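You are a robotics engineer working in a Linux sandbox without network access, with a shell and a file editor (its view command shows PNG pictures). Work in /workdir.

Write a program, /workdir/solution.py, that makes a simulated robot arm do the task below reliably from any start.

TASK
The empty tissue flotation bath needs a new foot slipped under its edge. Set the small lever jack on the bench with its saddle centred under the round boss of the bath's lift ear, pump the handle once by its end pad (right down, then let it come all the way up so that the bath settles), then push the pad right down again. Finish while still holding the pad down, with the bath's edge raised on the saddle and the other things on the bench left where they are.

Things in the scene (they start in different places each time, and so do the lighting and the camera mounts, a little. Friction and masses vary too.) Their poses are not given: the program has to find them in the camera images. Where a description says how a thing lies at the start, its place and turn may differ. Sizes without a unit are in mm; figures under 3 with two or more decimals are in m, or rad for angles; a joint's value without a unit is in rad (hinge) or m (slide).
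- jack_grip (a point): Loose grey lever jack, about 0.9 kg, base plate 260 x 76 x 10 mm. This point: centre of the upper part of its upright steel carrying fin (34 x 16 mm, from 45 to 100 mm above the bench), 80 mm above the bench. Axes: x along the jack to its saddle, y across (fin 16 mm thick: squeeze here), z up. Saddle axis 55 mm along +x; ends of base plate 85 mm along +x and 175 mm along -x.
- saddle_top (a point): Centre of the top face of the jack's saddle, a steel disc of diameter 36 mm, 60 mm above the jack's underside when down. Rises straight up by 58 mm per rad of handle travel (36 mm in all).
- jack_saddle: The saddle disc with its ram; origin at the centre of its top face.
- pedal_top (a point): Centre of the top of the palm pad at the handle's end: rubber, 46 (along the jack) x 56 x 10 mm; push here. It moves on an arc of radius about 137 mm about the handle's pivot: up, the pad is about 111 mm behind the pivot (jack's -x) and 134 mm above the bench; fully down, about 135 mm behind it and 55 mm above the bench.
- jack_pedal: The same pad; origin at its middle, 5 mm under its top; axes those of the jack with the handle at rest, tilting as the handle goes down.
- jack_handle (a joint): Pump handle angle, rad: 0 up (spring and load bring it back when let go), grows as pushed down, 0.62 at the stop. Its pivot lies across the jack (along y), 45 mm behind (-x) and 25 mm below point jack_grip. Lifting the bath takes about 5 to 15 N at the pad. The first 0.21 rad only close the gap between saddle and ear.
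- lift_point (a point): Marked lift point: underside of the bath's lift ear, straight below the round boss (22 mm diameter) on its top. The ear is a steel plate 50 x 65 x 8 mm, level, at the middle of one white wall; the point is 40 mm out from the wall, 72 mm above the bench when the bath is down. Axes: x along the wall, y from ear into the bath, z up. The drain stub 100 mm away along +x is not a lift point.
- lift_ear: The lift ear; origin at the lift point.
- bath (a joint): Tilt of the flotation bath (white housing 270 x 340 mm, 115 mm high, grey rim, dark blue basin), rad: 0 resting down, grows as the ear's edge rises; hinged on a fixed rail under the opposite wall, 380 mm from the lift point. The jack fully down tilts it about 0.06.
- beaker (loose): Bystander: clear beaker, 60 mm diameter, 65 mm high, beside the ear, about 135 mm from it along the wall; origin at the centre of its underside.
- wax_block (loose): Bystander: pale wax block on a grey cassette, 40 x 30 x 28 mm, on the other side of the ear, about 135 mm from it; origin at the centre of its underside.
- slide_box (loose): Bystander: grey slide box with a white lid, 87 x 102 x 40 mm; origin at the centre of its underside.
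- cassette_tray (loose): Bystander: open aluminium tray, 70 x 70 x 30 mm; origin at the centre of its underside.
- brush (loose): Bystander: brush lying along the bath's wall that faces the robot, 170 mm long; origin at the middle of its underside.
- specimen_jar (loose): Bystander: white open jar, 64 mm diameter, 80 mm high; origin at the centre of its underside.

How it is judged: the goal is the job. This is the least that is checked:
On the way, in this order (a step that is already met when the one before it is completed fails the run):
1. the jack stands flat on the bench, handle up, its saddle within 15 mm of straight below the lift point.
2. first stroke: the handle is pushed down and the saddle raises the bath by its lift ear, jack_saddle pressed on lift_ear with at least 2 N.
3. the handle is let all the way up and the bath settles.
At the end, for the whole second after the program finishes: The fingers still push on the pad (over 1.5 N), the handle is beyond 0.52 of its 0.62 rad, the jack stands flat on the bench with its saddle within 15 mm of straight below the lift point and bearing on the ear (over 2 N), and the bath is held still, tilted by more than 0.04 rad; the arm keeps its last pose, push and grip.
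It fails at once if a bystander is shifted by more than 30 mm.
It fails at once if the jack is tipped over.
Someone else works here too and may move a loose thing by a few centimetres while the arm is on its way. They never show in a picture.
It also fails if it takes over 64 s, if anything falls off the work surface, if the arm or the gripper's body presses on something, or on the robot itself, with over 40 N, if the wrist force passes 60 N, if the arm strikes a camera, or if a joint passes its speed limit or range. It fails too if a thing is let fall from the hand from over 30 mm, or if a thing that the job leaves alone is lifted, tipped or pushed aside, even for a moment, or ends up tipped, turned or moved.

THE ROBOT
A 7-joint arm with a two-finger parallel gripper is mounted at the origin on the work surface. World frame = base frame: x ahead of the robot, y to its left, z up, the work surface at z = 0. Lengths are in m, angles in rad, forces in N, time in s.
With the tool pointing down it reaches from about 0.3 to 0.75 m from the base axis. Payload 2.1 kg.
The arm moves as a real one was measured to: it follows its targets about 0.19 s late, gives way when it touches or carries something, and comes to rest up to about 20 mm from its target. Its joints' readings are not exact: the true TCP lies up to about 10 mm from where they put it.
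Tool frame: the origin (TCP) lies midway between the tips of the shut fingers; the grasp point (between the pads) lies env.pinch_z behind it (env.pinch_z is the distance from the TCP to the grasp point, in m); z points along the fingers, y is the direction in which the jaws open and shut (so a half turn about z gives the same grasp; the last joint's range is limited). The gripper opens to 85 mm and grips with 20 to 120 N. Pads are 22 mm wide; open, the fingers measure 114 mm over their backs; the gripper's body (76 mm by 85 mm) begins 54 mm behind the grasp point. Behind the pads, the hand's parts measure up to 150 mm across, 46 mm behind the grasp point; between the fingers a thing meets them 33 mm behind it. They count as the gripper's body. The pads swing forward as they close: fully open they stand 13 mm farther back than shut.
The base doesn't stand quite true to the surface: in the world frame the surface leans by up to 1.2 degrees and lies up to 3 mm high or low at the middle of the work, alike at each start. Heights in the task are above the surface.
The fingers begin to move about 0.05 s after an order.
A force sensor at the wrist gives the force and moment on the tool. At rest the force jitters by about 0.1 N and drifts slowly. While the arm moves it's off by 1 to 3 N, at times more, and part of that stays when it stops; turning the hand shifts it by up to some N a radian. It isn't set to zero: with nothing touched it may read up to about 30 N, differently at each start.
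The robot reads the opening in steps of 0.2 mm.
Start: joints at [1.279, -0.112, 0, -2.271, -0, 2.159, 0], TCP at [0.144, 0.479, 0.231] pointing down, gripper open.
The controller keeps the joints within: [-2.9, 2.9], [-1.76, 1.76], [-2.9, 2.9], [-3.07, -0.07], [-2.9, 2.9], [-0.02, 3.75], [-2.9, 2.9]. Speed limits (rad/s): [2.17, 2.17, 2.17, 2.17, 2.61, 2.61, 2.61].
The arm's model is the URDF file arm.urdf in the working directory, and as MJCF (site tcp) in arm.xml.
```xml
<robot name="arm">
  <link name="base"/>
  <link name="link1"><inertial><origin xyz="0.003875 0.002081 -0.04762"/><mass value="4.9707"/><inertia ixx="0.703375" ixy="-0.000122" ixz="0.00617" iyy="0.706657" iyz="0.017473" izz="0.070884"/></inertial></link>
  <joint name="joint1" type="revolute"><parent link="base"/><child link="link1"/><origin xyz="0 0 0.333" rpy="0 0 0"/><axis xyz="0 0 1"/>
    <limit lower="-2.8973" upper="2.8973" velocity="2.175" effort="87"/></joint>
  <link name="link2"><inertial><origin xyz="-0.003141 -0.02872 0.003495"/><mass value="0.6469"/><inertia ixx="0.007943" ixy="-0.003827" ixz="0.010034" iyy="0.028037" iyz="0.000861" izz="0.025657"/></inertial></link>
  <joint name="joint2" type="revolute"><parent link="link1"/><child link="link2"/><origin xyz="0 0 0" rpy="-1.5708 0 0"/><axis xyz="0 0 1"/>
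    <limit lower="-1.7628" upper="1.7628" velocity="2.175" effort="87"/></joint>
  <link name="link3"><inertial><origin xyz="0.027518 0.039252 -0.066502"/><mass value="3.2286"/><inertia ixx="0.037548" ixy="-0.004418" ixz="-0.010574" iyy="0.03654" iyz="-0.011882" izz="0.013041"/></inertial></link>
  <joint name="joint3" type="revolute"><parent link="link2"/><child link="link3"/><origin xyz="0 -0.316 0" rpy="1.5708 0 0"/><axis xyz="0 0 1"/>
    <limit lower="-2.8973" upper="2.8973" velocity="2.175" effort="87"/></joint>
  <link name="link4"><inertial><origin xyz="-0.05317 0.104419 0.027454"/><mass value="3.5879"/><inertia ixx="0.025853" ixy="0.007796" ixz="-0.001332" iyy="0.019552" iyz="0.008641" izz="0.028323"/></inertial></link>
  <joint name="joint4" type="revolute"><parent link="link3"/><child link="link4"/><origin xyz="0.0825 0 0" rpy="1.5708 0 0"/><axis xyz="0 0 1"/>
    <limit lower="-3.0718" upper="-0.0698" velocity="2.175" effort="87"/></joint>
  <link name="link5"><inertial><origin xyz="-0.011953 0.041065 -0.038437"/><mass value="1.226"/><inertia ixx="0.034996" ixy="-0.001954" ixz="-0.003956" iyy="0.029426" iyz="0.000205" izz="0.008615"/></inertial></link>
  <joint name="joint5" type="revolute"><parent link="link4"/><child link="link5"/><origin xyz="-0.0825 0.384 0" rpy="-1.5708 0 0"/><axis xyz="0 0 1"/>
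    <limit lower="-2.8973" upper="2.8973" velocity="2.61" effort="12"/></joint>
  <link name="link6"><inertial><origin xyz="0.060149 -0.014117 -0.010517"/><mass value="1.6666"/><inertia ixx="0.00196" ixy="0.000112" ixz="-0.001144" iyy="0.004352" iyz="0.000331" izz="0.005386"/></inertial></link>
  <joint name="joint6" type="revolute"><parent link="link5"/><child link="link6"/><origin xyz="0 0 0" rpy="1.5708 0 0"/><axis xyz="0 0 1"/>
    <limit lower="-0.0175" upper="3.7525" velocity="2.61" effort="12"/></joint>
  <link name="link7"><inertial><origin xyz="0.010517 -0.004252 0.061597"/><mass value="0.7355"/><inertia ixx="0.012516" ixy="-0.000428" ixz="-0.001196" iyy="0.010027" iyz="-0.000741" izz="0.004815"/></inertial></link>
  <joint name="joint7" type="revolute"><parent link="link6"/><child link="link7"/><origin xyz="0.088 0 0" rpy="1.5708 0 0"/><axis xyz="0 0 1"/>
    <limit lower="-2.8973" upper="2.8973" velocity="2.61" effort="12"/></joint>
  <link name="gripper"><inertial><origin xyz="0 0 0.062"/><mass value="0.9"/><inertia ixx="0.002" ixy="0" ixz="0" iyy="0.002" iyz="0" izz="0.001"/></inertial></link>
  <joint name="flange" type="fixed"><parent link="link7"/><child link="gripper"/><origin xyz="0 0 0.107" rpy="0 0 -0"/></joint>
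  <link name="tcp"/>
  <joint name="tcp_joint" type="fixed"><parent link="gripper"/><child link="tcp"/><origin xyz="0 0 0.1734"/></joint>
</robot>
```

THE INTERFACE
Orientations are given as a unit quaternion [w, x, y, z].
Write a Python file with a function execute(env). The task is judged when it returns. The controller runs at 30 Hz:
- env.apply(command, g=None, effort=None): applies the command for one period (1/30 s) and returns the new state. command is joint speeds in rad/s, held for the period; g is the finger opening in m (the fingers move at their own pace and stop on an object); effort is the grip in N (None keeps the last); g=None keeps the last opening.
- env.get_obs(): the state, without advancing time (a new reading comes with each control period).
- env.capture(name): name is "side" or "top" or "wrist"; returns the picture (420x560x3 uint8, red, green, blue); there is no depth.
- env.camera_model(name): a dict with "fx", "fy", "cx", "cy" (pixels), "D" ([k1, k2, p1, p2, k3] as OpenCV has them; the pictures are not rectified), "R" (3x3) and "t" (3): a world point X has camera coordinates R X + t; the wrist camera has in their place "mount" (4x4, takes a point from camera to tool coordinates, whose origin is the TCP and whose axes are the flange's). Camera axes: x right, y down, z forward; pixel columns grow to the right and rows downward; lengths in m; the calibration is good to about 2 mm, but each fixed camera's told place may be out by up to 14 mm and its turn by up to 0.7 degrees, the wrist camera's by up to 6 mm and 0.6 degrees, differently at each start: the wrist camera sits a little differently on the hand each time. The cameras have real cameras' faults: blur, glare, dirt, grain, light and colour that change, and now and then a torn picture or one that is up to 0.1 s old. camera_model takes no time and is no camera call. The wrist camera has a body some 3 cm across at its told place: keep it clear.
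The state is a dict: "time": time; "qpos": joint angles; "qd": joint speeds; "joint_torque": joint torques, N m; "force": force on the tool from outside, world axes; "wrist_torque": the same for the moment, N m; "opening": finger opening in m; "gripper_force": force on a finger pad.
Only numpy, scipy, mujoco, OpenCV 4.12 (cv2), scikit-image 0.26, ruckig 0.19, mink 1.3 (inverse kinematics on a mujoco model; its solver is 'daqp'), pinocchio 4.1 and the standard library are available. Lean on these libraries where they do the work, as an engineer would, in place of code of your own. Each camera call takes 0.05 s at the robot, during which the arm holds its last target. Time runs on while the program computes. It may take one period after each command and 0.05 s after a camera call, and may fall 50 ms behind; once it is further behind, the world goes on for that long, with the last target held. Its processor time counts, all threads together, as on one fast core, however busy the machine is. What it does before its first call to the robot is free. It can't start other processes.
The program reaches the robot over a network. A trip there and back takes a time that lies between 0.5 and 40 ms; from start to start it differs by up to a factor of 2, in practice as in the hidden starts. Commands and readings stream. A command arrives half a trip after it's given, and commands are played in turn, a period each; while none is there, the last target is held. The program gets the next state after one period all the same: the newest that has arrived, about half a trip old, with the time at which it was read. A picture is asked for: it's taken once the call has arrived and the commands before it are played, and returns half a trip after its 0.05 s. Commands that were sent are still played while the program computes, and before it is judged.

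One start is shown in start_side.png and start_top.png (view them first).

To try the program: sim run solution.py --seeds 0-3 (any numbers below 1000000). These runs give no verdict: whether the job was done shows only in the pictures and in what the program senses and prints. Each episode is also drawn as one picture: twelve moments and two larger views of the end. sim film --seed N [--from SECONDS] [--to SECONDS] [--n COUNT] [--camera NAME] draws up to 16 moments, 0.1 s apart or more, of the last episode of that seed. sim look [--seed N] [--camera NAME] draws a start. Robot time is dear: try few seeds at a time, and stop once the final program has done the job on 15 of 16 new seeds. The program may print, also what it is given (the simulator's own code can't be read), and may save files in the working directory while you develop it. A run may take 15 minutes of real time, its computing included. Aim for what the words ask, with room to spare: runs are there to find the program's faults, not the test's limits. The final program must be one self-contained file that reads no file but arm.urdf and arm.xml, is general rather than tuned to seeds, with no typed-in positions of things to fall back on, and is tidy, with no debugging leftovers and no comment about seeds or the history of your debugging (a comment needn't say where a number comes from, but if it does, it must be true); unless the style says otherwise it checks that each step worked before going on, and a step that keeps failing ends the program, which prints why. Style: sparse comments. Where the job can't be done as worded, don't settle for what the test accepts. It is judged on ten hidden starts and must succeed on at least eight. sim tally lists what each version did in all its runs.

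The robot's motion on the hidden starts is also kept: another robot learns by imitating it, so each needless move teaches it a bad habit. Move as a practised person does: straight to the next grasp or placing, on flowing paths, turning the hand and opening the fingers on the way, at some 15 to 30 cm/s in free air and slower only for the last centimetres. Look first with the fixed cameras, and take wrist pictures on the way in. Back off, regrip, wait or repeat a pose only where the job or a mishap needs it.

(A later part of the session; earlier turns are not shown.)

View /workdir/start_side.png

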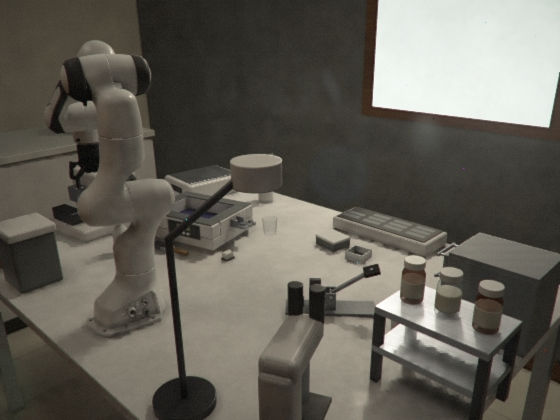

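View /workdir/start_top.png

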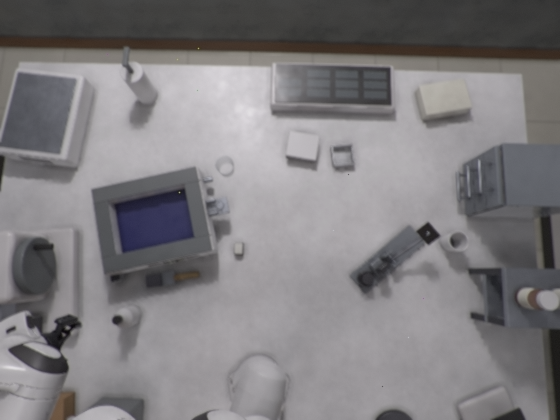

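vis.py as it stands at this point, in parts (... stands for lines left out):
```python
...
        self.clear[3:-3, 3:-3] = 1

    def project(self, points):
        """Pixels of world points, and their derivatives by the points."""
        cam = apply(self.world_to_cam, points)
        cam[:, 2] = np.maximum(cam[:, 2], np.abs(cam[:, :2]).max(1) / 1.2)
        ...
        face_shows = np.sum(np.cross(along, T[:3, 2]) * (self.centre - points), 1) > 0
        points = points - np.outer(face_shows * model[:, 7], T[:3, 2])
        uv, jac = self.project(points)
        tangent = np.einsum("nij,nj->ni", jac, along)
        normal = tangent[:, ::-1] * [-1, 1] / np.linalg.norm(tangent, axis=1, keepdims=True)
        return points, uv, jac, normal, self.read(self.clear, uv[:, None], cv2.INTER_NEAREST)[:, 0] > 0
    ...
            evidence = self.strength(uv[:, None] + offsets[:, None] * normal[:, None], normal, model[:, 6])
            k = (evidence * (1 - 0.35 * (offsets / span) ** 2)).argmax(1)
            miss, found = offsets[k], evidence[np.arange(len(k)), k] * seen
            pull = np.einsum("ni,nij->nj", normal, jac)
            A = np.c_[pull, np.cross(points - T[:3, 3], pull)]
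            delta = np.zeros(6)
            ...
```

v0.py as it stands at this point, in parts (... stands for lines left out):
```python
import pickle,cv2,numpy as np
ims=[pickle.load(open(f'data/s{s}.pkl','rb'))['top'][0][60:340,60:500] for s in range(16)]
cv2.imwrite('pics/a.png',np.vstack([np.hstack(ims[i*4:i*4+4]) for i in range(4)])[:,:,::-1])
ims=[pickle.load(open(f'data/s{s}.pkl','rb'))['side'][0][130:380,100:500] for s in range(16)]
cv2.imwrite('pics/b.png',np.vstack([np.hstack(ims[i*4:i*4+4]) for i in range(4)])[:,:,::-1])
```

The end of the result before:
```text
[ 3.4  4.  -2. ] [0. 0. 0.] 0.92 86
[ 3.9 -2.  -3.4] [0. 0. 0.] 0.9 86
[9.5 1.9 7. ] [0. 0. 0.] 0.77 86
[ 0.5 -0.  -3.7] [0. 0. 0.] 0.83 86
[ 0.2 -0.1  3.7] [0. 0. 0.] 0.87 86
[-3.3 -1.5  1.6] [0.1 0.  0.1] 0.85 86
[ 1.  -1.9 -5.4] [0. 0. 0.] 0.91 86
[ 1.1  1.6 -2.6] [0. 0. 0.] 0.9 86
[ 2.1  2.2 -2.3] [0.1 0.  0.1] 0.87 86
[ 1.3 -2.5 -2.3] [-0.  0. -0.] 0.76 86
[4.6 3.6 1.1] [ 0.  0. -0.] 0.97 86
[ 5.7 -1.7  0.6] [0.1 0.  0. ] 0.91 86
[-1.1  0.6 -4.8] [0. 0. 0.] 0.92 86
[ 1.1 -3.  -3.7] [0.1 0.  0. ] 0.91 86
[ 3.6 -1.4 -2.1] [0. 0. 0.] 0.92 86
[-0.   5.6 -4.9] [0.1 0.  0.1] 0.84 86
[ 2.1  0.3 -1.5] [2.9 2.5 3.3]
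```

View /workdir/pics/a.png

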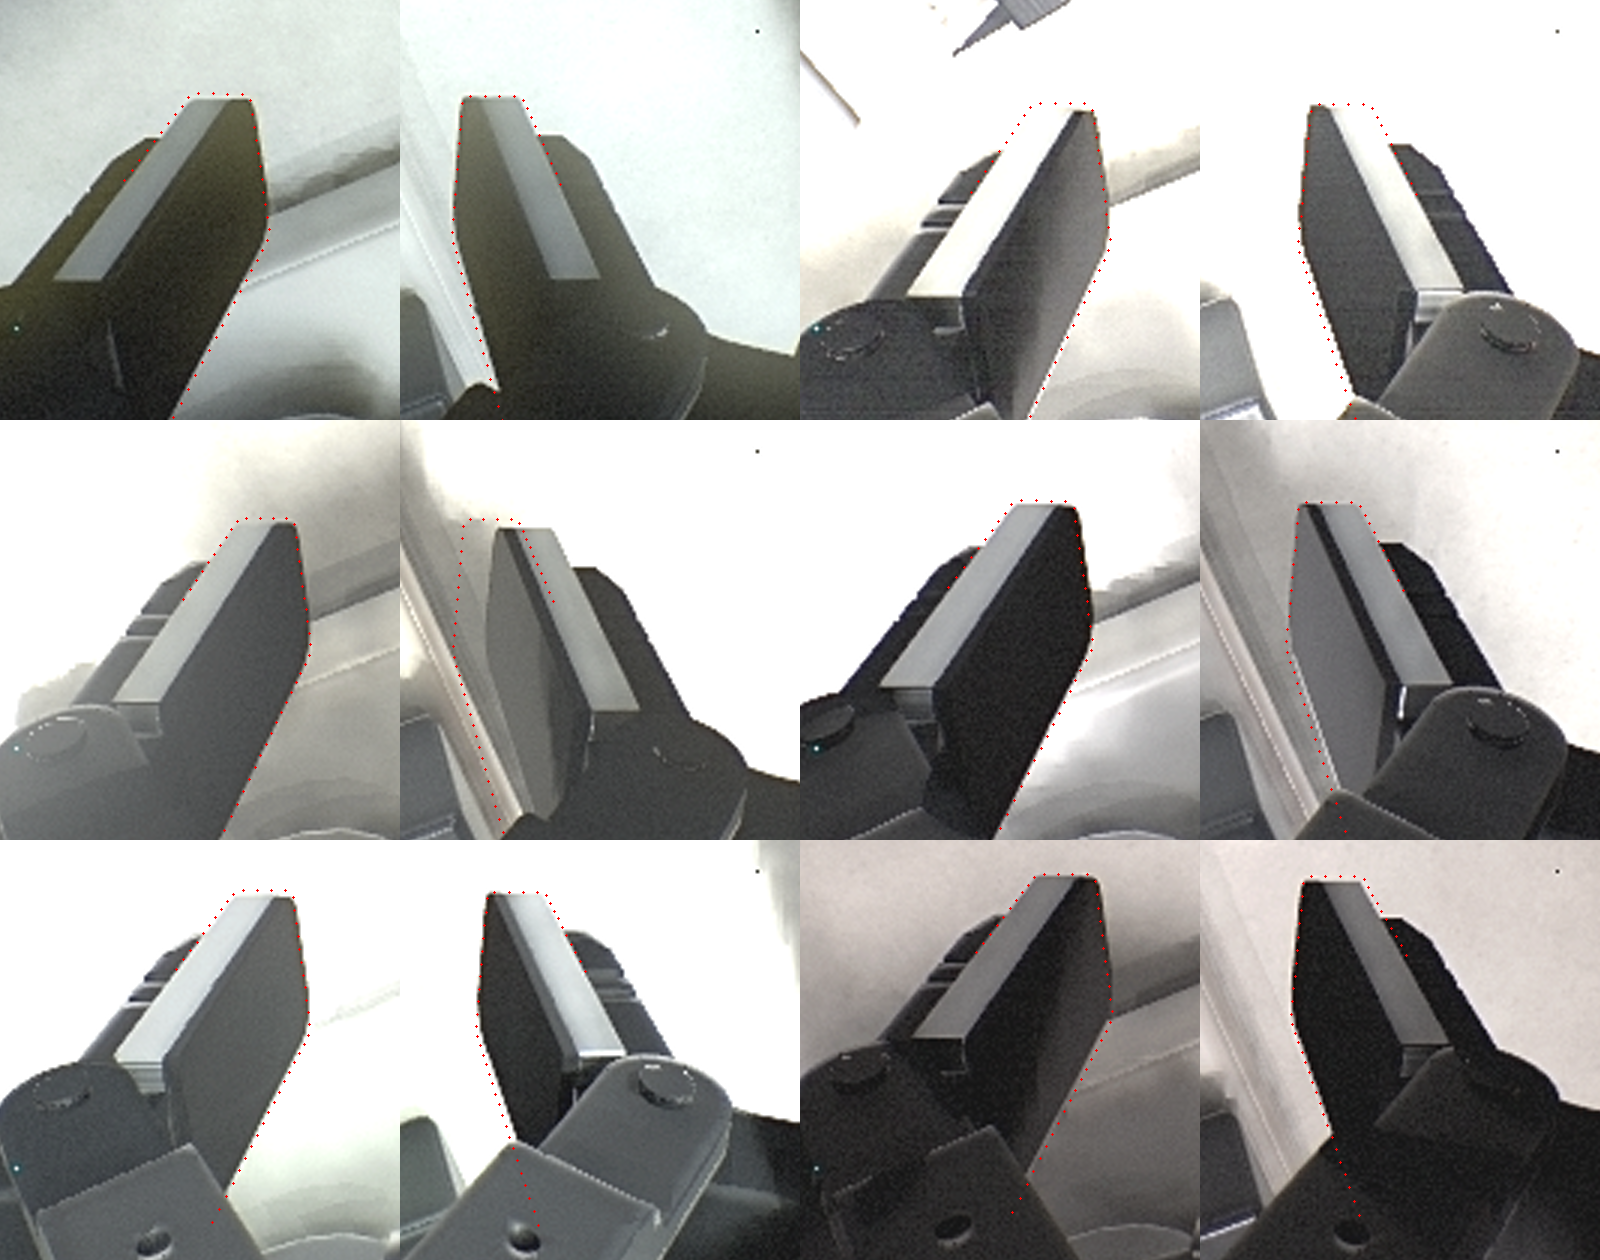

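```bash
cd /workdir; cat > solution.py <<'E'
"""Set the lever jack under the bath's lift ear, pump it once, and hold the second stroke."""
import itertools

import cv2
import mink
import mujoco
import numpy as np
from ruckig import InputParameter, Ruckig, Trajectory
from scipy.spatial.transform import Rotation

cv2.setNumThreads(1)

DT = 1 / 30
UP = np.array([0.0, 0.0, 1.0])

# Jack frame: origin on the bench under the fin, x towards the saddle.
# Bath frame: origin on the bench under the lift point, y into the bath.
GRIP_HEIGHT = 0.080
FIN_THICKNESS = 0.016
SADDLE_X = 0.055
PIVOT_X, PIVOT_Z, HANDLE_LENGTH = -0.045, 0.055, 0.137
PAD_UP_Z = 0.134
JACK_WEIGHT = 8.8
RIM_HEIGHT = 0.115

TRAVEL_HEIGHT = 0.25
CARRY_LIFT = 0.10
STAND_OFF = 0.072
SKIM = 0.003
SEATED = 0.007


class Failure(Exception):
    pass


def pose(x, y, z, yaw):
    c, s = np.cos(yaw), np.sin(yaw)
    return np.array([[c, -s, 0, x], [s, c, 0, y], [0, 0, 1, z], [0, 0, 0, 1]])


def yaw_of(T):
    return np.arctan2(T[1, 0], T[0, 0])


def level(T):
    return pose(*T[:3, 3], yaw_of(T))


def transform(T, points):
    return np.asarray(points) @ T[:3, :3].T + T[:3, 3]


def wrap(angle):
    return (angle + np.pi) % (2 * np.pi) - np.pi


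def spread(limit, step):
    n = round(limit / step)
    return np.arange(-n, n + 1) * step


# ---------------------------------------------------------------- edge models

def edges(corners, step, dark_left=False, closed=False):
    """Samples along a polyline given in mm. Rows: point (m), direction, whether its left is darker."""
    corners = np.array(corners, float)
    rows = []
    for a, b in zip(corners, np.roll(corners, -1, 0) if closed else corners[1:]):
        length = np.linalg.norm(b - a)
        n = max(1, round(length / step))
        rows += [[*(a + (b - a) * (i + 0.5) / n) / 1000, *(b - a) / length, dark_left] for i in range(n)]
    return np.array(rows)


def rectangle(x0, x1, y0, y1, z):
    return [(x0, y0, z), (x1, y0, z), (x1, y1, z), (x0, y1, z)]


def circle(x, z, radius, n):
    return [(x + radius * np.cos(a), radius * np.sin(a), z) for a in (np.arange(n) / n - 0.5) * 2 * np.pi]


def both_sides(corners, step, dark_left=False):
    return np.vstack([edges(corners, step, dark_left),
                      edges([(x, -y, z) for x, y, z in corners[::-1]], step, dark_left)])


JACK_OUTLINE = np.vstack([
    edges(rectangle(-175, 85, -38, 38, 10), 8, True, closed=True),
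    edges([(-155 + 0.952 * x, y, 135 - 0.305 * x) for x, y, _ in rectangle(-23, 23, -28, 28, 0)], 6, True, True),
    edges(circle(55, 44, 24, 16)[2:15], 5, True)])
JACK = np.vstack([
    JACK_OUTLINE,
    edges(circle(55, 60, 18, 16), 4, closed=True),
    edges(rectangle(-17, 17, -8, 8, 100), 5, closed=True),
    edges(rectangle(-18, 18, -24, 24, 45), 7, closed=True),
    both_sides([(-60, 17.5, 70), (-30, 17.5, 70), (-30, 22.5, 70), (-60, 22.5, 70), (-60, 17.5, 70)], 4)])
RIM = np.vstack([
    edges(rectangle(-131.5, 131.5, 44, 377, 115), 12, True, closed=True),
    edges(rectangle(-81, 81, 93, 323, 115), 12, closed=True)])
EAR = np.vstack([
    edges([(-25, 8, 80), (-25, -25, 80), (25, -25, 80), (25, 8, 80)], 3),
    edges(circle(0, 86, 11, 12), 3, closed=True),
    edges([(-24, 36, 96), (-24, 8, 96), (-17.5, 8, 96), (-17.5, 36, 96)], 4),
    edges([(24, 36, 96), (24, 8, 96), (17.5, 8, 96), (17.5, 36, 96)], 4),
    edges([(91.4, 36, 49), (91.4, 8, 49), (108.6, 8, 49), (108.6, 36, 49)], 4)])
BATH = np.vstack([EAR, RIM[RIM[:, 1] < 0.2]])
# The open fingers, in the tool frame.
FINGERS = np.vstack([
    both_sides([(11, 42.7, -40), (11, 42.7, -13), (-11, 42.7, -13)], 2, True),
    both_sides([(-11, 44, -50), (-11, 44, -13)][::-1], 2),
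    both_sides([(-11, 44, -13), (-11, 50.2, -13), (-11, 50.2, -50), (-11, 44, -50)], 1.5)])


# --------------------------------------------------------------------- vision

class View:
    """One picture with its camera, for fitting edge models."""

    def __init__(self, image, camera, cam_to_world):
        self.image = image
        self.K = np.array([[camera["fx"], 0, camera["cx"]], [0, camera["fy"], camera["cy"]], [0, 0, 1]])
        self.D = np.asarray(camera["D"], float)
        self.centre = cam_to_world[:3, 3]
        self.world_to_cam = np.linalg.inv(cam_to_world)
        grey = cv2.GaussianBlur(cv2.cvtColor(image, cv2.COLOR_RGB2GRAY).astype(np.float32), (0, 0), 0.9)
        self.log = cv2.log(grey + 0.25 * float(grey.mean()) + 1)
        self.sharp = cv2.merge([cv2.Sobel(self.log, -1, *d, scale=0.125) for d in ((1, 0), (0, 1))])
        self.soft = 2.2 * cv2.GaussianBlur(self.sharp, (0, 0), 2)
        self.noise = 0.02 + 3 * float(np.median(np.abs(self.sharp[::5, ::5])))
        self.clear = np.zeros(grey.shape, np.uint8)
        self.clear[3:-3, 3:-3] = 1

    def project(self, points):
        """Pixels of world points, and their derivatives by the points."""
        cam = transform(self.world_to_cam, points)
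        cam[:, 2] = np.maximum(cam[:, 2], np.abs(cam[:, :2]).max(1) / 1.2)
        pixels, jac = cv2.projectPoints(cam, np.zeros(3), np.zeros(3), self.K, self.D)
        return pixels[:, 0], jac[:, 3:6].reshape(-1, 2, 3) @ self.world_to_cam[:3, :3]

    def on_plane(self, pixel, z):
        ray = cv2.undistortPoints(np.array([[pixel]], float), self.K, self.D)[0, 0]
        ray = np.r_[ray, 1] @ self.world_to_cam[:3, :3]
        return self.centre + ray * (z - self.centre[2]) / ray[2]

    def hide(self, T, *bounds):
        """Ignore what a box in frame T covers."""
        pixels = self.project(transform(T, list(itertools.product(*bounds))))[0]
        cv2.fillConvexPoly(self.clear, cv2.convexHull(pixels.astype(np.int32)), 0)

    def samples(self, model, T):
        points = transform(T, model[:, :3])
        pixels, jac = self.project(points)
        tangent = np.einsum("nij,nj->ni", jac, model[:, 3:6] @ T[:3, :3].T)
        normal = tangent[:, ::-1] * [-1, 1] / np.linalg.norm(tangent, axis=1, keepdims=True)
        return points, pixels, jac, normal

    def is_clear(self, pixels):
        return cv2.remap(self.clear, pixels.astype(np.float32), None, cv2.INTER_NEAREST)

    def evidence(self, gradient, pixels, normal, model):
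        """From 0 to 1: how much like the sample's edge the picture is at each of its trial pixels."""
        g = cv2.remap(gradient, pixels.astype(np.float32), None, cv2.INTER_LINEAR)
        nx, ny = normal.T[:, :, None].astype(np.float32)
        across = g[..., 0] * nx + g[..., 1] * ny
        across = np.where(model[:, 6:] > 0, across, np.abs(across))
        across = np.maximum(across - np.abs(g[..., 0] * ny - g[..., 1] * nx), 0)
        return across / (across + self.noise) * self.is_clear(pixels)

    def search(self, gradient, model, T, shifts, turns=(0,), rises=(0,)):
        """Best pose and score on a grid: level shifts, turns, and rises along the line of sight."""
        shifts = np.stack(np.meshgrid(shifts, shifts), -1).reshape(-1, 2).astype(np.float32)
        middle = transform(T, model[:, :3].mean(0))
        sight = (self.centre - middle) / (self.centre - middle)[2]
        best, best_score = T, -1
        for turn, rise in itertools.product(turns, rises):
            trial = pose(*(middle + rise * sight), turn) @ pose(*-middle, 0) @ T
            _, pixels, jac, normal = self.samples(model, trial)
            pixels = shifts @ jac[:, :, :2].transpose(0, 2, 1).astype(np.float32) + pixels[:, None].astype(np.float32)
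            score = self.evidence(gradient, pixels, normal, model).mean(0)
            if score.max() > best_score:
                best, best_score = pose(*shifts[score.argmax()], 0, 0) @ trial, score.max()
        return best, best_score

    def refine(self, model, T, rise=0.01, tilt=0.012):
        """Robust least squares on nearby edges. Returns the pose and the share of visible samples it meets."""
        prior = np.diag(1 / np.square([0.02, 0.02, rise, tilt, tilt, 0.05]))
        moved = np.zeros(6)
        for span in (4, 3, 2, 2):
            points, pixels, jac, normal = self.samples(model, T)
            offsets = np.linspace(-span, span, 25)
            found = self.evidence(self.sharp, pixels[:, None] + offsets[:, None] * normal[:, None], normal, model)
            k = (found * (1 - 0.35 * (offsets / span) ** 2)).argmax(1)
            seen = self.is_clear(pixels[:, None])[:, 0]
            miss, found = offsets[k], found[np.arange(len(k)), k] * seen
            pull = np.einsum("ni,nij->nj", normal, jac)
            A = np.c_[pull, np.cross(points - T[:3, 3], pull)]
            delta = np.zeros(6)
            for _ in range(3):
                weight = found ** 2 / (1 + ((miss - A @ delta) / (0.3 * span)) ** 2)
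                delta = np.linalg.solve(A.T * weight @ A + prior, A.T * weight @ miss - prior @ moved)
            moved += delta
            T = T.copy()
            T[:3, :3] = Rotation.from_rotvec(delta[3:]).as_matrix() @ T[:3, :3]
            T[:3, 3] += delta[:3]
        met = (found > 0.25) & (np.abs(miss - A @ delta) < 1.3)
        return T, met.sum() / max(seen.sum(), 40)

    def fit(self, model, guess, reach=0, turn=0):
        """Close-range fit; reach and turn say how far out the guess may be. None if the thing isn't there."""
        T = guess
        if reach:
            T, _ = self.search(self.soft, model[::2], T, spread(reach, 0.0035), spread(turn, 0.06))
        pixels = self.samples(model, T)[1]
        model = model[self.is_clear(pixels[:, None])[:, 0] > 0]
        if len(model) < 25:
            return None
        T, _ = self.search(self.soft, model, T, spread(0.0075, 0.0015), spread(0.03, 0.03), spread(0.008, 0.008))
        T, _ = self.search(self.sharp, model, T, spread(0.0028, 0.0007), spread(0.015, 0.015), spread(0.006, 0.003))
        T, share = self.refine(model, T)
        return T if share > 0.5 else None


def find_bath(view):
    """From above: the blue basin says where to fit the rim. Which end has the ear is left open."""
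    rgb = cv2.GaussianBlur(view.image.astype(np.float32), (0, 0), 2) + 5
    blue = np.log(2 * rgb[..., 2] / (rgb[..., 0] + rgb[..., 1]))
    count, _, stats, centres = cv2.connectedComponentsWithStats(np.uint8(blue > np.median(blue) + 0.25))
    if count < 2:
        return None
    basin = view.on_plane(centres[1 + stats[1:, cv2.CC_STAT_AREA].argmax()], RIM_HEIGHT - 0.015)
    guess = pose(*(basin - RIM[:, :3].mean(0))[:2], 0, 0)
    T, _ = view.search(view.sharp, RIM[::2], guess, spread(0.028, 0.004), spread(np.pi / 2, 0.05))
    T, share = view.refine(RIM, T, 0.005, 0.002)
    return level(T) if share > 0.45 else None


def find_jack(view, bath):
    """From above: fit the outline at the darkest narrow patches within the arm's reach."""
    darkness = cv2.blur(cv2.morphologyEx(view.log, cv2.MORPH_BLACKHAT, np.ones((45, 45), np.uint8)), (41, 41))
    ground = [(r * np.cos(a), r * np.sin(a), 0) for r in np.arange(0.3, 0.75, 0.015) for a in spread(1.2, 0.025)]
    ground = np.array(ground)[np.linalg.norm(ground - transform(bath, RIM[:, :3].mean(0)), axis=1) > 0.28]
    dark = cv2.remap(darkness, view.project(ground)[0][:, None].astype(np.float32), None, cv2.INTER_LINEAR)[:, 0]
    for _ in range(4):
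        spot = ground[dark.argmax()]
        dark[np.linalg.norm(ground - spot, axis=1) < 0.08] = 0
        guess = pose(*(spot - JACK_OUTLINE[:, :3].mean(0))[:2], 0, 0)
        T, _ = view.search(view.sharp, JACK_OUTLINE[::2], guess, spread(0.072, 0.006), spread(np.pi, 0.08))
        T, _ = view.search(view.sharp, JACK_OUTLINE, T, spread(0.008, 0.002), spread(0.06, 0.02))
        T, share = view.refine(JACK_OUTLINE, T, 0.002, 0.002)
        if share > 0.65:
            return level(T)
    return None


# --------------------------------------------------------------------- motion

class Move:
    """A jerk-limited displacement in (x, y, z, yaw), straight or bowed. Moves that overlap add up."""

    def __init__(self, delta, speed, accel, bow):
        s = np.linspace(0, 1, 101)[:, None]
        self.path = (1 - s) * delta - 4 * s * (1 - s) * np.r_[bow, 0]
        self.arc = np.r_[0, np.cumsum(np.linalg.norm(np.diff(self.path, axis=0) * [1, 1, 1, 0.2], axis=1) + 1e-9)]
        limits = InputParameter(1)
        limits.current_position, limits.target_position = [0], [self.arc[-1]]
        limits.max_velocity, limits.max_acceleration, limits.max_jerk = [speed], [accel], [6 * accel]
        self.timing = Trajectory(1)
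        Ruckig(1).calculate(limits, self.timing)
        self.time_left = self.timing.duration

    def advance(self):
        """Play one period; returns the displacement still to come."""
        self.time_left = max(self.time_left - DT, 0)
        travelled = self.timing.at_time(self.timing.duration - self.time_left)[0][0]
        return np.array([np.interp(travelled, self.arc, column) for column in self.path.T])


class Arm:
    """Keeps the tool pointing down along (x, y, z, yaw) moves, making up for the arm's give and friction."""

    JOINT_STIFFNESS = np.diag([40, 30, 50, 25, 35, 25, 10])
    FLANGE_STIFFNESS = np.diag([400, 400, 400, 15, 15, 15])
    FRICTION = np.array([0.8, 0.75, 0.8, 0.85, 0.4, 0.55, 0.35])
    SAG = 4.0

    def __init__(self, env):
        self.env = env
        self.model = mujoco.MjModel.from_xml_path("arm.xml")
        self.planned, self.measured = mink.Configuration(self.model), mink.Configuration(self.model)
        self.tool_task = mink.FrameTask("tcp", "site", 1.0, 1.0)
        self.elbow_task = mink.PostureTask(self.model, [0, 0, 0.1, 0, 0, 0, 0])
        self.elbow_task.set_target(np.zeros(7))
        self.limits = [mink.ConfigurationLimit(self.model, min_distance_from_limits=0.05)]
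        self.obs = env.get_obs()
        q = self.obs["qpos"]
        self.planned.update(q)
        self.target, self.expected = q.copy(), q.copy()
        self.history = [(self.obs["time"], *q)]
        self.goal = np.r_[self.tool()[:3, 3], q[0] - q[6]]
        self.ref = self.goal.copy()
        self.moves = []
        self.trim = -self.compliance()[1] * self.SAG
        self.trimming = True
        self.lift = self.lift_goal = 0.0
        self.opening = self.effort = None
        self.force = np.array(self.obs["force"])

    def tool(self, ago=0.0):
        self.measured.update(self.obs["qpos"] - ago * self.obs["qd"])
        return self.measured.get_transform_frame_to_world("tcp", "site").as_matrix()

    def position(self):
        return self.tool()[:3, 3]

    def compliance(self):
        """Joint offsets per joint torque, joint offsets per newton upwards, and the TCP's give per newton."""
        data, J, J_tcp = self.planned.data, np.zeros((6, 7)), np.zeros((3, 7))
        mujoco.mj_jacBody(self.model, data, J[:3], J[3:], self.model.body("gripper").id)
        mujoco.mj_jacSite(self.model, data, J_tcp, None, self.model.site("tcp").id)
        C = np.linalg.inv(self.JOINT_STIFFNESS + J.T @ self.FLANGE_STIFFNESS @ J)
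        return C, C @ J_tcp[2], J_tcp[2] @ C @ J_tcp[2]

    def move(self, goal, speed=0.28, accel=0.7, bow=(0, 0, 0)):
        """Start a move from the present goal; it blends with those still under way."""
        goal = np.array(goal, float)
        self.moves.append(Move(goal - self.goal, speed, accel, bow))
        self.goal = goal

    def time_left(self):
        return max((move.time_left for move in self.moves), default=0)

    def step(self):
        self.ref = self.goal - sum(move.advance() for move in self.moves)
        self.moves = [move for move in self.moves if move.time_left > 0]
        before = self.planned.q
        self.tool_task.set_target(mink.SE3.from_matrix(pose(*self.ref) @ np.diag([1.0, -1, -1, 1])))
        for _ in range(2):
            speeds = mink.solve_ik(self.planned, [self.tool_task, self.elbow_task], DT, "daqp", 1e-6,
                                   limits=self.limits)
            self.planned.integrate_inplace(speeds, DT)
        q = self.planned.q
        per_torque, per_newton, _ = self.compliance()
        self.lift += np.clip(self.lift_goal - self.lift, -1.5, 1.5)
        friction = self.FRICTION * np.tanh((q - before) / DT / 0.03)
        wanted = q + self.trim + per_torque @ friction + per_newton * (self.lift + self.SAG)
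        wanted = np.clip(wanted, *(self.model.jnt_range + [0.02, -0.02]).T)
        speeds = np.clip((wanted - self.target) / DT, -1.9, 1.9)
        self.target += speeds * DT
        previous = self.obs["time"]
        self.obs = self.env.apply(speeds, self.opening, self.effort)
        self.force += 0.5 * (self.obs["force"] - self.force)

        # Only what the arm's normal lag doesn't explain is trimmed away.
        now = self.obs["time"]
        self.history = self.history[-10:] + [(now, *q)]
        times, *joints = np.transpose(self.history)
        delayed = np.array([np.interp(now - 0.075, times, joint) for joint in joints])
        self.expected += (delayed - self.expected) * (1 - np.exp((previous - now) / 0.13))
        if self.trimming:
            self.trim += 2.5 * DT * np.clip(self.expected - self.obs["qpos"], -0.015, 0.015)
            self.trim = np.clip(self.trim, -0.07, 0.07)

    def run(self, until_left=0.0):
        while self.time_left() > until_left:
            self.step()

    def wait(self, seconds, done=lambda: False):
        for _ in range(round(seconds / DT)):
            if done():
                return True
            self.step()
        return done()

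    def arrived(self, tolerance):
        return not self.moves and np.linalg.norm(self.position() - self.goal[:3]) < tolerance

    def halt(self):
        """Drop all moves and make the present place the goal."""
        self.moves = []
        self.goal = np.r_[self.position(), self.ref[3]]


# ----------------------------------------------------------------------- task

class Job:
    def __init__(self, env):
        self.env = env
        self.arm = Arm(env)
        self.camera = env.camera_model("wrist")
        self.mount = np.array(self.camera["mount"])
        self.jack = self.bath = None
        self.hand_turn = 0.0
        self.held = None

    def wrist_view(self):
        arm = self.arm
        image = self.env.capture("wrist")
        arm.obs = self.env.get_obs()
        tool = arm.tool(ago=0.05)
        view = View(image, self.camera, tool @ self.mount)
        half = arm.obs["opening"] / 2
        for side in (1, -1):
            view.hide(tool, (-0.013, 0.013), (side * (half - 0.001), side * (half + 0.012)),
                      (-0.06, 0.002 - 7.2 * half ** 2))
            view.hide(tool, (-0.02, 0.02), (side * half, side * 0.075), (-0.1, -0.045 - 7.2 * half ** 2))
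        view.hide(tool, (-0.036, 0.036), (-0.04, 0.04), (-0.12, -0.1))
        return view, tool

    def survey(self):
        camera = self.env.camera_model("top")
        cam_to_world = np.linalg.inv(np.r_[np.c_[camera["R"], camera["t"]], [[0, 0, 0, 1]]])
        for _ in range(5):
            view = View(self.env.capture("top"), camera, cam_to_world)
            self.bath = find_bath(view)
            self.jack = None if self.bath is None else find_jack(view, self.bath)
            if self.jack is not None:
                break
        else:
            raise Failure("the top camera doesn't show the bath and the jack")
        # The ear is on the end wall that faces the free bench, where the jack stands.
        if transform(np.linalg.inv(self.bath), self.jack[:3, 3])[1] > 0:
            self.bath = self.bath @ pose(0, 2 * RIM[:, 1].mean(), 0, np.pi)

    def calibrate_mount(self):
        """The open fingers show how the wrist camera really sits."""
        for _ in range(3):
            view = View(self.env.capture("wrist"), self.camera, self.mount)
            T, _ = view.search(view.sharp, FINGERS, np.eye(4), spread(0.008, 0.0007), rises=spread(0.008, 0.002))
            T, share = view.refine(FINGERS, T, tilt=0.005)
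            if share > 0.5:
                self.mount = np.linalg.inv(T) @ self.mount
                return

    def choose_grasp(self):
        """Prefer the wrist camera over the saddle, unless the wrist's range forbids it or forces the long turn."""
        x, y = self.jack[:2, 3]
        bearing = np.arctan2(y, x)
        yaw = bearing + wrap(yaw_of(self.jack) + np.pi - bearing)
        self.hand_turn = np.pi
        if abs(yaw - bearing) > 2.5 or abs(yaw - wrap(yaw_of(self.bath) - np.pi / 2)) > 3.4:
            yaw = bearing + wrap(yaw_of(self.jack) - bearing)
            self.hand_turn = 0.0
        return yaw

    def above_jack(self, x, z):
        """Tool goal at (x, 0, z) in the jack's frame, lined up with the jack."""
        yaw = self.arm.goal[3]
        return np.r_[transform(self.jack, [x, 0, z]), yaw + wrap(yaw_of(self.jack) + self.hand_turn - yaw)]

    def see_jack(self, view, reach, turn):
        found = view.fit(JACK, self.jack, reach, turn)
        if found is not None:
            self.jack = level(found)
        return found is not None

    def misalignment(self):
        return np.linalg.norm((transform(self.jack, [SADDLE_X, 0, 0]) - self.bath[:3, 3])[:2])

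    def fly_to_jack(self):
        """One sweep to above the jack, bowed so that the wrist camera passes over the ear."""
        arm = self.arm
        start, end, ear = arm.goal[:3], np.r_[self.jack[:2, 3], TRAVEL_HEIGHT], self.bath[:3, 3]
        line = (end - start) * [1, 1, 0] / np.linalg.norm((end - start)[:2])
        aside = np.cross(UP, line)
        offset = (ear - start) @ aside
        arm.move([*end, self.choose_grasp()], bow=aside * (offset - np.clip(offset, -0.11, 0.11)))

        sightings = []
        while arm.time_left() > 0.9 and len(sightings) < 3:
            arm.step()
            if transform(np.linalg.inv(self.bath), (arm.tool() @ self.mount)[:3, 3])[1] > 0.10:
                continue
            found = self.wrist_view()[0].fit(BATH, self.bath, 0.055, 0)
            if found is not None:
                sightings.append(np.r_[found[:3, 3], yaw_of(found)])
            if len(sightings) == 2 and np.linalg.norm(sightings[0][:3] - sightings[1][:3]) < 0.005:
                break
            arm.wait(0.15)
        if not sightings:
            raise Failure("the wrist camera didn't find the lift ear")
        bath = pose(*np.median(sightings, axis=0))
        self.jack[:3, 3] += bath[:3, 3] - self.bath[:3, 3]
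        self.bath = bath
        arm.run(0.9)

    def descend_to_fin(self):
        """Come down over the fin, following the jack in the wrist pictures. False if the way is blocked."""
        arm = self.arm
        hover = 0.115
        arm.move(self.above_jack(0, hover), 0.16, 0.5)
        arm.wait(0.3)
        steady = False
        for _ in range(8):
            before = self.jack
            seen = self.see_jack(self.wrist_view()[0], 0.07, 0.36)
            if seen:
                arm.move(self.above_jack(0, hover), 0.15, 0.6)
            steady = seen and np.linalg.norm((self.jack - before)[:2, 3]) < 0.008
            if steady and arm.position()[2] - self.jack[2, 3] < hover + 0.07:
                break
            arm.wait(0.3)
        else:
            raise Failure("the wrist camera didn't get a steady fix on the jack")
        arm.opening = 0.06
        arm.run(0.4)
        free = arm.force[2]
        arm.move(self.above_jack(0, GRIP_HEIGHT - self.env.pinch_z), 0.10, 0.4)
        arm.wait(2.0, lambda: arm.arrived(0.004) or arm.force[2] - free > 8)
        return arm.force[2] - free <= 8

    def grip(self):
        """Close on the fin and note where the jack sits in the hand."""
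        arm = self.arm
        arm.opening, arm.effort, arm.trimming = 0.0, 100, False
        arm.wait(1.5, lambda: arm.obs["gripper_force"] > 40)
        if abs(arm.obs["opening"] - FIN_THICKNESS) > 0.004:
            return False
        view, tool = self.wrist_view()
        held = np.linalg.inv(tool) @ self.jack
        held = pose(held[0, 3], 0, held[2, 3], self.hand_turn) @ np.diag([1.0, -1, -1, 1])
        found = view.fit(JACK, tool @ held)
        self.held = held if found is None else np.linalg.inv(tool) @ found
        return True

    def pick(self):
        arm = self.arm
        for _ in range(3):
            if self.descend_to_fin() and self.grip():
                return
            arm.halt()
            arm.opening, arm.trimming = 0.085, True
            arm.wait(0.5)
            arm.move(self.above_jack(0, 0.2))
            arm.run(0.3)
        raise Failure("couldn't grip the jack's fin")

    def at_ear(self, short, height):
        """Tool goal that puts the held saddle short of the lift point, the jack at a height above the bench."""
        saddle = pose(*transform(self.bath, [0, -short, 0.06 + height]), yaw_of(self.bath) + np.pi / 2)
        yaw = wrap(yaw_of(saddle) + yaw_of(self.held))
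        tool = pose(0, 0, 0, yaw) @ np.diag([1.0, -1, -1, 1])
        return np.r_[saddle[:3, 3] - transform(tool @ self.held, [SADDLE_X, 0, 0.06]), yaw]

    def see_ear(self):
        """Update the bath from a close picture, where the grasp lets the camera see the ear."""
        if self.hand_turn:
            found = self.wrist_view()[0].fit(BATH, self.bath)
            if found is not None:
                self.bath = pose(*found[:3, 3], yaw_of(self.bath))

    def check_held(self):
        if abs(self.arm.obs["opening"] - FIN_THICKNESS) > 0.004:
            raise Failure("the jack slipped from the fingers")

    def carry(self):
        arm = self.arm
        arm.lift_goal, arm.trimming = JACK_WEIGHT, True
        arm.move(arm.goal + [0, 0, CARRY_LIFT, 0], 0.22)
        arm.run(0.35)
        self.check_held()
        arm.move(self.at_ear(STAND_OFF, CARRY_LIFT), 0.26, 0.6)
        arm.run(0.45)
        arm.move(self.at_ear(STAND_OFF, SKIM), 0.16, 0.5)
        arm.run(0.25)
        self.check_held()

    def seat(self):
        """Slide the saddle under the ear, just clear of the bench, and set the jack down."""
        arm = self.arm
        arm.lift_goal, arm.trimming = JACK_WEIGHT, True
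        arm.move(self.at_ear(0, SKIM), 0.08, 0.3)
        for time_left in (0.7, 0.15):
            arm.run(time_left)
            self.see_ear()
            arm.move(self.at_ear(0, SKIM), 0.05, 0.4)
        arm.wait(1.2, lambda: arm.arrived(0.002))

        carried = arm.force[2]
        arm.trimming, arm.lift_goal = False, 0.0
        arm.move(self.at_ear(0, -0.004), 0.05, 0.4)
        if not arm.wait(1.0, lambda: arm.force[2] - carried > 0.7 * JACK_WEIGHT):
            raise Failure("the bench didn't take the jack's weight")
        self.jack = level(arm.tool() @ self.held)

    def let_go(self):
        """Open, rise, and look at jack and ear together. True if the saddle is under the boss."""
        arm = self.arm
        arm.opening = 0.065
        arm.wait(1.0, lambda: arm.obs["opening"] > 0.03)
        arm.trimming = True
        arm.move(self.above_jack(0, PAD_UP_Z + 0.03), 0.2)
        arm.wait(1.0, lambda: arm.position()[2] > self.jack[2, 3] + 0.09)
        for _ in range(4):
            view, _ = self.wrist_view()
            bath = view.fit(BATH, self.bath, 0.014, 0)
            view.hide(self.bath, (-0.027, 0.027), (-0.027, 0.04), (0.072, 0.096))
            if bath is not None and self.see_jack(view, 0.014, 0):
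                self.bath = pose(*bath[:3, 3], yaw_of(self.bath))
                return self.misalignment() < SEATED
            arm.wait(0.15)
        raise Failure("couldn't see where the jack stands under the ear")

    def on_arc(self, z):
        """Tool goal on the pad's arc, at a height above the bench."""
        rise = np.clip(z, PIVOT_Z, PAD_UP_Z) - PIVOT_Z
        return self.above_jack(PIVOT_X - np.sqrt(HANDLE_LENGTH ** 2 - rise ** 2), z)

    def go_to_pad(self):
        arm = self.arm
        arm.opening = 0.0
        arm.move(self.on_arc(PAD_UP_Z + 0.03), 0.25)
        arm.run(0.3)
        arm.move(self.on_arc(PAD_UP_Z + 0.012), 0.1, 0.4)
        arm.run(0.1)

    def stroke(self, z, rate):
        """Move the pushing point to height z. The tool keeps to the arc; how far it lags becomes the push."""
        arm = self.arm
        coming = arm.position()[2] - self.jack[2, 3] + 0.15 * rate
        self.pad_z += 0.4 * (max(coming, z) - self.pad_z)
        arm.goal = self.on_arc(self.pad_z)
        arm.lift = arm.lift_goal = (z - self.pad_z) / arm.compliance()[2]
        arm.step()

    def press(self, free):
        """Push the pad down to its stop and keep pushing."""
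        arm = self.arm
        arm.trimming = False
        z = self.pad_z = arm.goal[2] - self.jack[2, 3]
        heights, rate = [], 0.0
        while len(heights) < 6 / DT:
            height, push = arm.position()[2] - self.jack[2, 3], arm.force[2] - free
            heights.append(height)
            stalled = len(heights) > 6 and heights[-7] - height < 0.001
            if stalled and height < PIVOT_Z + 0.012 and push > 4:
                return z
            if push > 32:
                break
            rate += np.clip(-np.clip(3 * (height - PIVOT_Z), 0.025, 0.11) - rate, -0.02, 0.02)
            z += rate * DT
            self.stroke(z, 0 if stalled else rate)
        raise Failure(f"the handle didn't go down to its stop ({height * 1000:.0f} mm, {push:.0f} N)")

    def release(self, z, free):
        """Let the pad ride up with the fingers until they are clear of it."""
        arm = self.arm
        top, rate = PAD_UP_Z + 0.016, 0.0
        while z < top:
            rate = min(rate + 0.02, 0.13, 0.02 + np.sqrt(0.6 * (top - z)))
            z += rate * DT
            self.stroke(z, rate)
        arm.moves, arm.lift_goal, arm.trimming = [], 0.0, True
        arm.move(self.on_arc(top), 0.1)
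        arm.wait(0.6)
        if arm.force[2] - free > 3.5:
            raise Failure("the fingers didn't come clear of the pad")

    def run(self):
        arm = self.arm
        self.survey()
        self.calibrate_mount()
        self.fly_to_jack()
        self.pick()
        self.carry()
        for _ in range(3):
            self.seat()
            if self.let_go():
                break
            self.pick()
        else:
            raise Failure("couldn't centre the saddle under the boss")
        self.go_to_pad()
        free = arm.force[2]
        self.release(self.press(free), free)
        self.press(free)
        arm.wait(0.4)


def execute(env):
    try:
        Job(env).run()
    except Failure as failure:
        print("Stopped:", failure)
E
cat > t_top.py <<'E'
import pickle,time,sys,glob
from solution import *
np.set_printoptions(precision=1,suppress=True,linewidth=200)
def draw(v,pairs,s=2,gain=1.3):
    im=cv2.resize(cv2.convertScaleAbs(v.image,alpha=gain),None,fx=s,fy=s,interpolation=cv2.INTER_CUBIC)
    for model,T in pairs:
        if T is None: continue
        uv=v.samples(model,T)[1]
        for p,ok in zip(uv,v.is_clear(uv[:,None])[:,0]):
            if ok: cv2.circle(im,tuple(np.round((p+.5)*s-.5).astype(int).tolist()),1,(255,0,0),-1)
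    return im
old=View.refine
def ref(s,*a,**k):
    r=old(s,*a,**k); print('%.2f'%r[1],end=' '); return r
if __name__=='__main__':
  View.refine=ref; out=[];R=[]
  for s in range(16):
    D=pickle.load(open(f'data/s{s}.pkl','rb')); c=D['m_top']
    for k in range(2):
        t=time.process_time()
        v=View(D['top'][k],c,np.linalg.inv(np.r_[np.c_[c["R"], c["t"]], [[0, 0, 0, 1]]])); b=find_bath(v); j=find_jack(v,b)
        print(s,b[:3,3]*1e3,round(yaw_of(b),2),None if j is None else (j[:3,3]*1e3,round(float(yaw_of(j)),2)),'%.3f'%(time.process_time()-t),end=' | ')
        w=View(D['wrist'][k],D['m_wrist'],D['m_wrist']['mount'])
        T, _ = w.search(w.sharp, FINGERS, np.eye(4), spread(0.008, 0.0007), rises=spread(0.008, 0.002))
        T, share = w.refine(FINGERS, T, tilt=0.005); print(T[:3,3]*1e3,Rotation.from_matrix(T[:3,:3]).as_euler('xyz',True)); R.append(T[:3,3]*1e3)
    out.append(draw(v,[(RIM,b),(JACK_OUTLINE,j)],1)[80:320,70:480])
  print(np.mean(R,0),np.std(R,0))
  cv2.imwrite('pics/a.png',np.vstack([np.hstack(out[i*4:i*4+4]) for i in range(4)])[:,:,::-1])
E
OMP_NUM_THREADS=1 OPENBLAS_NUM_THREADS=1 python t_top.py
```

View /workdir/pics/a.png

```text
0.83 0.99 0 [439.6 109.   -4.5] -0.27 (array([ 579.2, -257.2,    0. ]), -0.41) 0.190 | 0.86 [ 3.4  3.9 -1.5] [0.  0.1 0.4]
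0.83 0.99 0 [439.5 109.   -4.9] -0.27 (array([ 579.2, -257.2,    0. ]), -0.41) 0.176 | 0.87 [ 3.4  3.9 -1.5] [0.  0.1 0.4]
0.83 0.82 1 [515.1 157.5  -2.4] 0.2 (array([ 438.6, -220.1,    0.5]), 0.91) 0.210 | 0.91 [ 3.6 -2.  -2.6] [-0.1  0.  -0.1]
0.85 0.84 1 [514.9 157.5  -2.4] 0.2 (array([ 438.6, -220.1,    0.6]), 0.91) 0.187 | 0.88 [ 3.6 -2.  -2.5] [-0.1  0.  -0.1]
0.88 0.92 2 [603.3  71.7   2.9] 0.09 (array([ 420.8, -273.9,    0.5]), 2.14) 0.212 | 0.80 [ 5.2 -0.8  0.8] [0.  0.1 0.8]
0.87 0.92 2 [603.6  71.6   3.1] 0.09 (array([ 420.7, -273.8,    0.6]), 2.14) 0.212 | 0.80 [ 5.2 -0.8  0.8] [0.  0.1 0.8]
0.77 0.94 3 [562.8   0.    0.4] 0.15 (array([ 492.3, -392.3,    0.6]), -2.74) 0.203 | 0.84 [ 0.2 -0.3 -3.3] [-0.1  0.1  0.3]
0.77 0.94 3 [563.1  -0.1   0.2] 0.15 (array([ 492.4, -392.3,    0.6]), -2.74) 0.207 | 0.85 [ 0.2 -0.3 -3.3] [-0.1  0.1  0.3]
0.88 0.94 4 [473.2  39.5  -7.5] -0.52 (array([ 436.8, -393.1,   -0. ]), -2.74) 0.209 | 0.89 [-0.3 -0.2  4.1] [ 0.   0.1 -0.2]
0.87 0.94 4 [473.1  39.4  -7.2] -0.52 (array([ 436.8, -392.8,   -0.1]), -2.74) 0.209 | 0.88 [-0.2 -0.2  4.1] [ 0.   0.1 -0.2]
0.90 0.94 5 [522.3  87.8  -2.6] 0.11 (array([ 488.6, -364.7,   -0.3]), -2.07) 0.211 | 0.89 [-3.4 -1.7  2.3] [-0.   0.1  1. ]
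0.90 0.93 5 [522.5  87.7  -2.6] 0.11 (array([ 488.6, -364.6,   -0.3]), -2.07) 0.208 | 0.89 [-3.4 -1.7  2.3] [0.  0.1 1. ]
0.96 0.92 6 [480.9  26.9  -6. ] 0.19 (array([ 499.9, -450.3,    0.4]), -1.76) 0.211 | 0.89 [ 0.6 -1.9 -4.7] [ 0.1  0.1 -0.1]
0.98 0.94 6 [480.5  26.6  -5.5] 0.19 (array([ 499.8, -450.2,    0.3]), -1.76) 0.203 | 0.88 [ 0.6 -1.9 -4.7] [ 0.2  0.1 -0.2]
0.84 0.94 7 [514.5  38.3  -1.3] -0.37 (array([ 431.6, -235.3,    0.4]), 2.71) 0.213 | 0.87 [ 0.4  1.6 -1.4] [-0.   0.  -0.4]
0.86 0.94 7 [514.6  38.2  -1.3] -0.38 (array([ 431.7, -235.2,    0.4]), 2.71) 0.215 | 0.86 [ 0.4  1.6 -1.4] [-0.   0.  -0.4]
0.90 0.97 8 [488.1  86.4  -6.9] 0.01 (array([ 454.5, -338.3,    0.3]), -1.73) 0.215 | 0.71 [ 1.4  1.9 -1.8] [-0.  -0.   0.5]
0.90 0.97 8 [487.5  86.2  -6.6] 0.01 (array([ 454.6, -338.3,    0.3]), -1.73) 0.203 | 0.70 [ 1.4  1.9 -1.8] [-0.  -0.   0.5]
0.80 0.93 9 [537.3 112.2  -1.8] 0.29 (array([ 532.3, -288.7,   -0.1]), -0.09) 0.213 | 0.80 [ 0.8 -2.5 -2. ] [0.1 0.  0.6]
0.81 0.94 9 [537.3 112.2  -2.3] 0.29 (array([ 532.4, -288.6,   -0. ]), -0.09) 0.210 | 0.79 [ 0.8 -2.5 -2. ] [0.1 0.  0.7]
0.85 0.95 10 [566.1  56.7  -7.7] -0.12 (array([ 434. , -304.6,   -0.1]), -1.94) 0.203 | 0.92 [4.4 3.6 1.6] [-0.1  0.1  0.2]
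0.86 0.95 10 [566.   56.7  -7.7] -0.12 (array([ 434. , -304.5,   -0.1]), -1.94) 0.204 | 0.92 [4.2 3.7 2.1] [-0.   0.1 -0. ]
0.87 0.89 11 [410.4 -16.8  -6.9] -0.08 (array([ 445.3, -297.2,    0.3]), 0.82) 0.201 | 0.92 [ 5.6 -1.9  0.9] [0.1 0.1 0.9]
0.89 0.42 0.44 0.91 11 [410.5 -17.3  -5.4] -0.07 (array([ 446. , -297.6,    0.3]), 0.81) 0.502 | 0.93 [ 5.6 -1.8  0.8] [0.1 0.1 0.7]
0.86 0.93 12 [479.6  72.   -5.3] -0.01 (array([ 439.9, -275.1,    0.4]), 0.99) 0.231 | 0.89 [-1.3  0.4 -4.8] [-0.   0.   0.2]
0.86 0.93 12 [479.7  72.   -5.4] -0.01 (array([ 440.1, -275.4,    0.4]), 0.99) 0.229 | 0.89 [-1.3  0.5 -4.9] [-0.   0.   0.1]
0.54 0.93 13 [628.3  69.1   4.1] 0.24 (array([ 538.7, -311.2,    0.4]), -2.47) 0.204 | 0.89 [ 0.6 -3.1 -3. ] [0.  0.1 0.3]
0.54 0.93 13 [623.4  85.6   4.3] 0.24 (array([ 538.7, -311.4,    0.4]), -2.47) 0.229 | 0.88 [ 0.6 -3.1 -2.8] [0.  0.1 0.2]
0.87 0.94 14 [519.5  27.1  -4.3] 0.35 (array([ 568.5, -239.8,    0.4]), -0.23) 0.227 | 0.83 [ 3.5 -1.4 -1.5] [-0.1  0.1  0.2]
0.87 0.94 14 [519.3  27.1  -4.4] 0.35 (array([ 568.5, -239.9,    0.4]), -0.23) 0.240 | 0.84 [ 3.5 -1.4 -1.5] [-0.1  0.1  0.1]
0.75 0.94 15 [495.3 132.5  -1.4] -0.25 (array([ 461.4, -406.3,    0.3]), -2.09) 0.212 | 0.89 [-0.2  5.3 -4.7] [-0.1  0.1  0.7]
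0.76 0.94 15 [495.2 132.5  -1.7] -0.25 (array([ 461.4, -406.3,    0.3]), -2.09) 0.231 | 0.89 [-0.2  5.3 -4.5] [-0.2  0.1  0.8]
[ 1.5  0.1 -1.3] [2.4 2.4 2.6]
```

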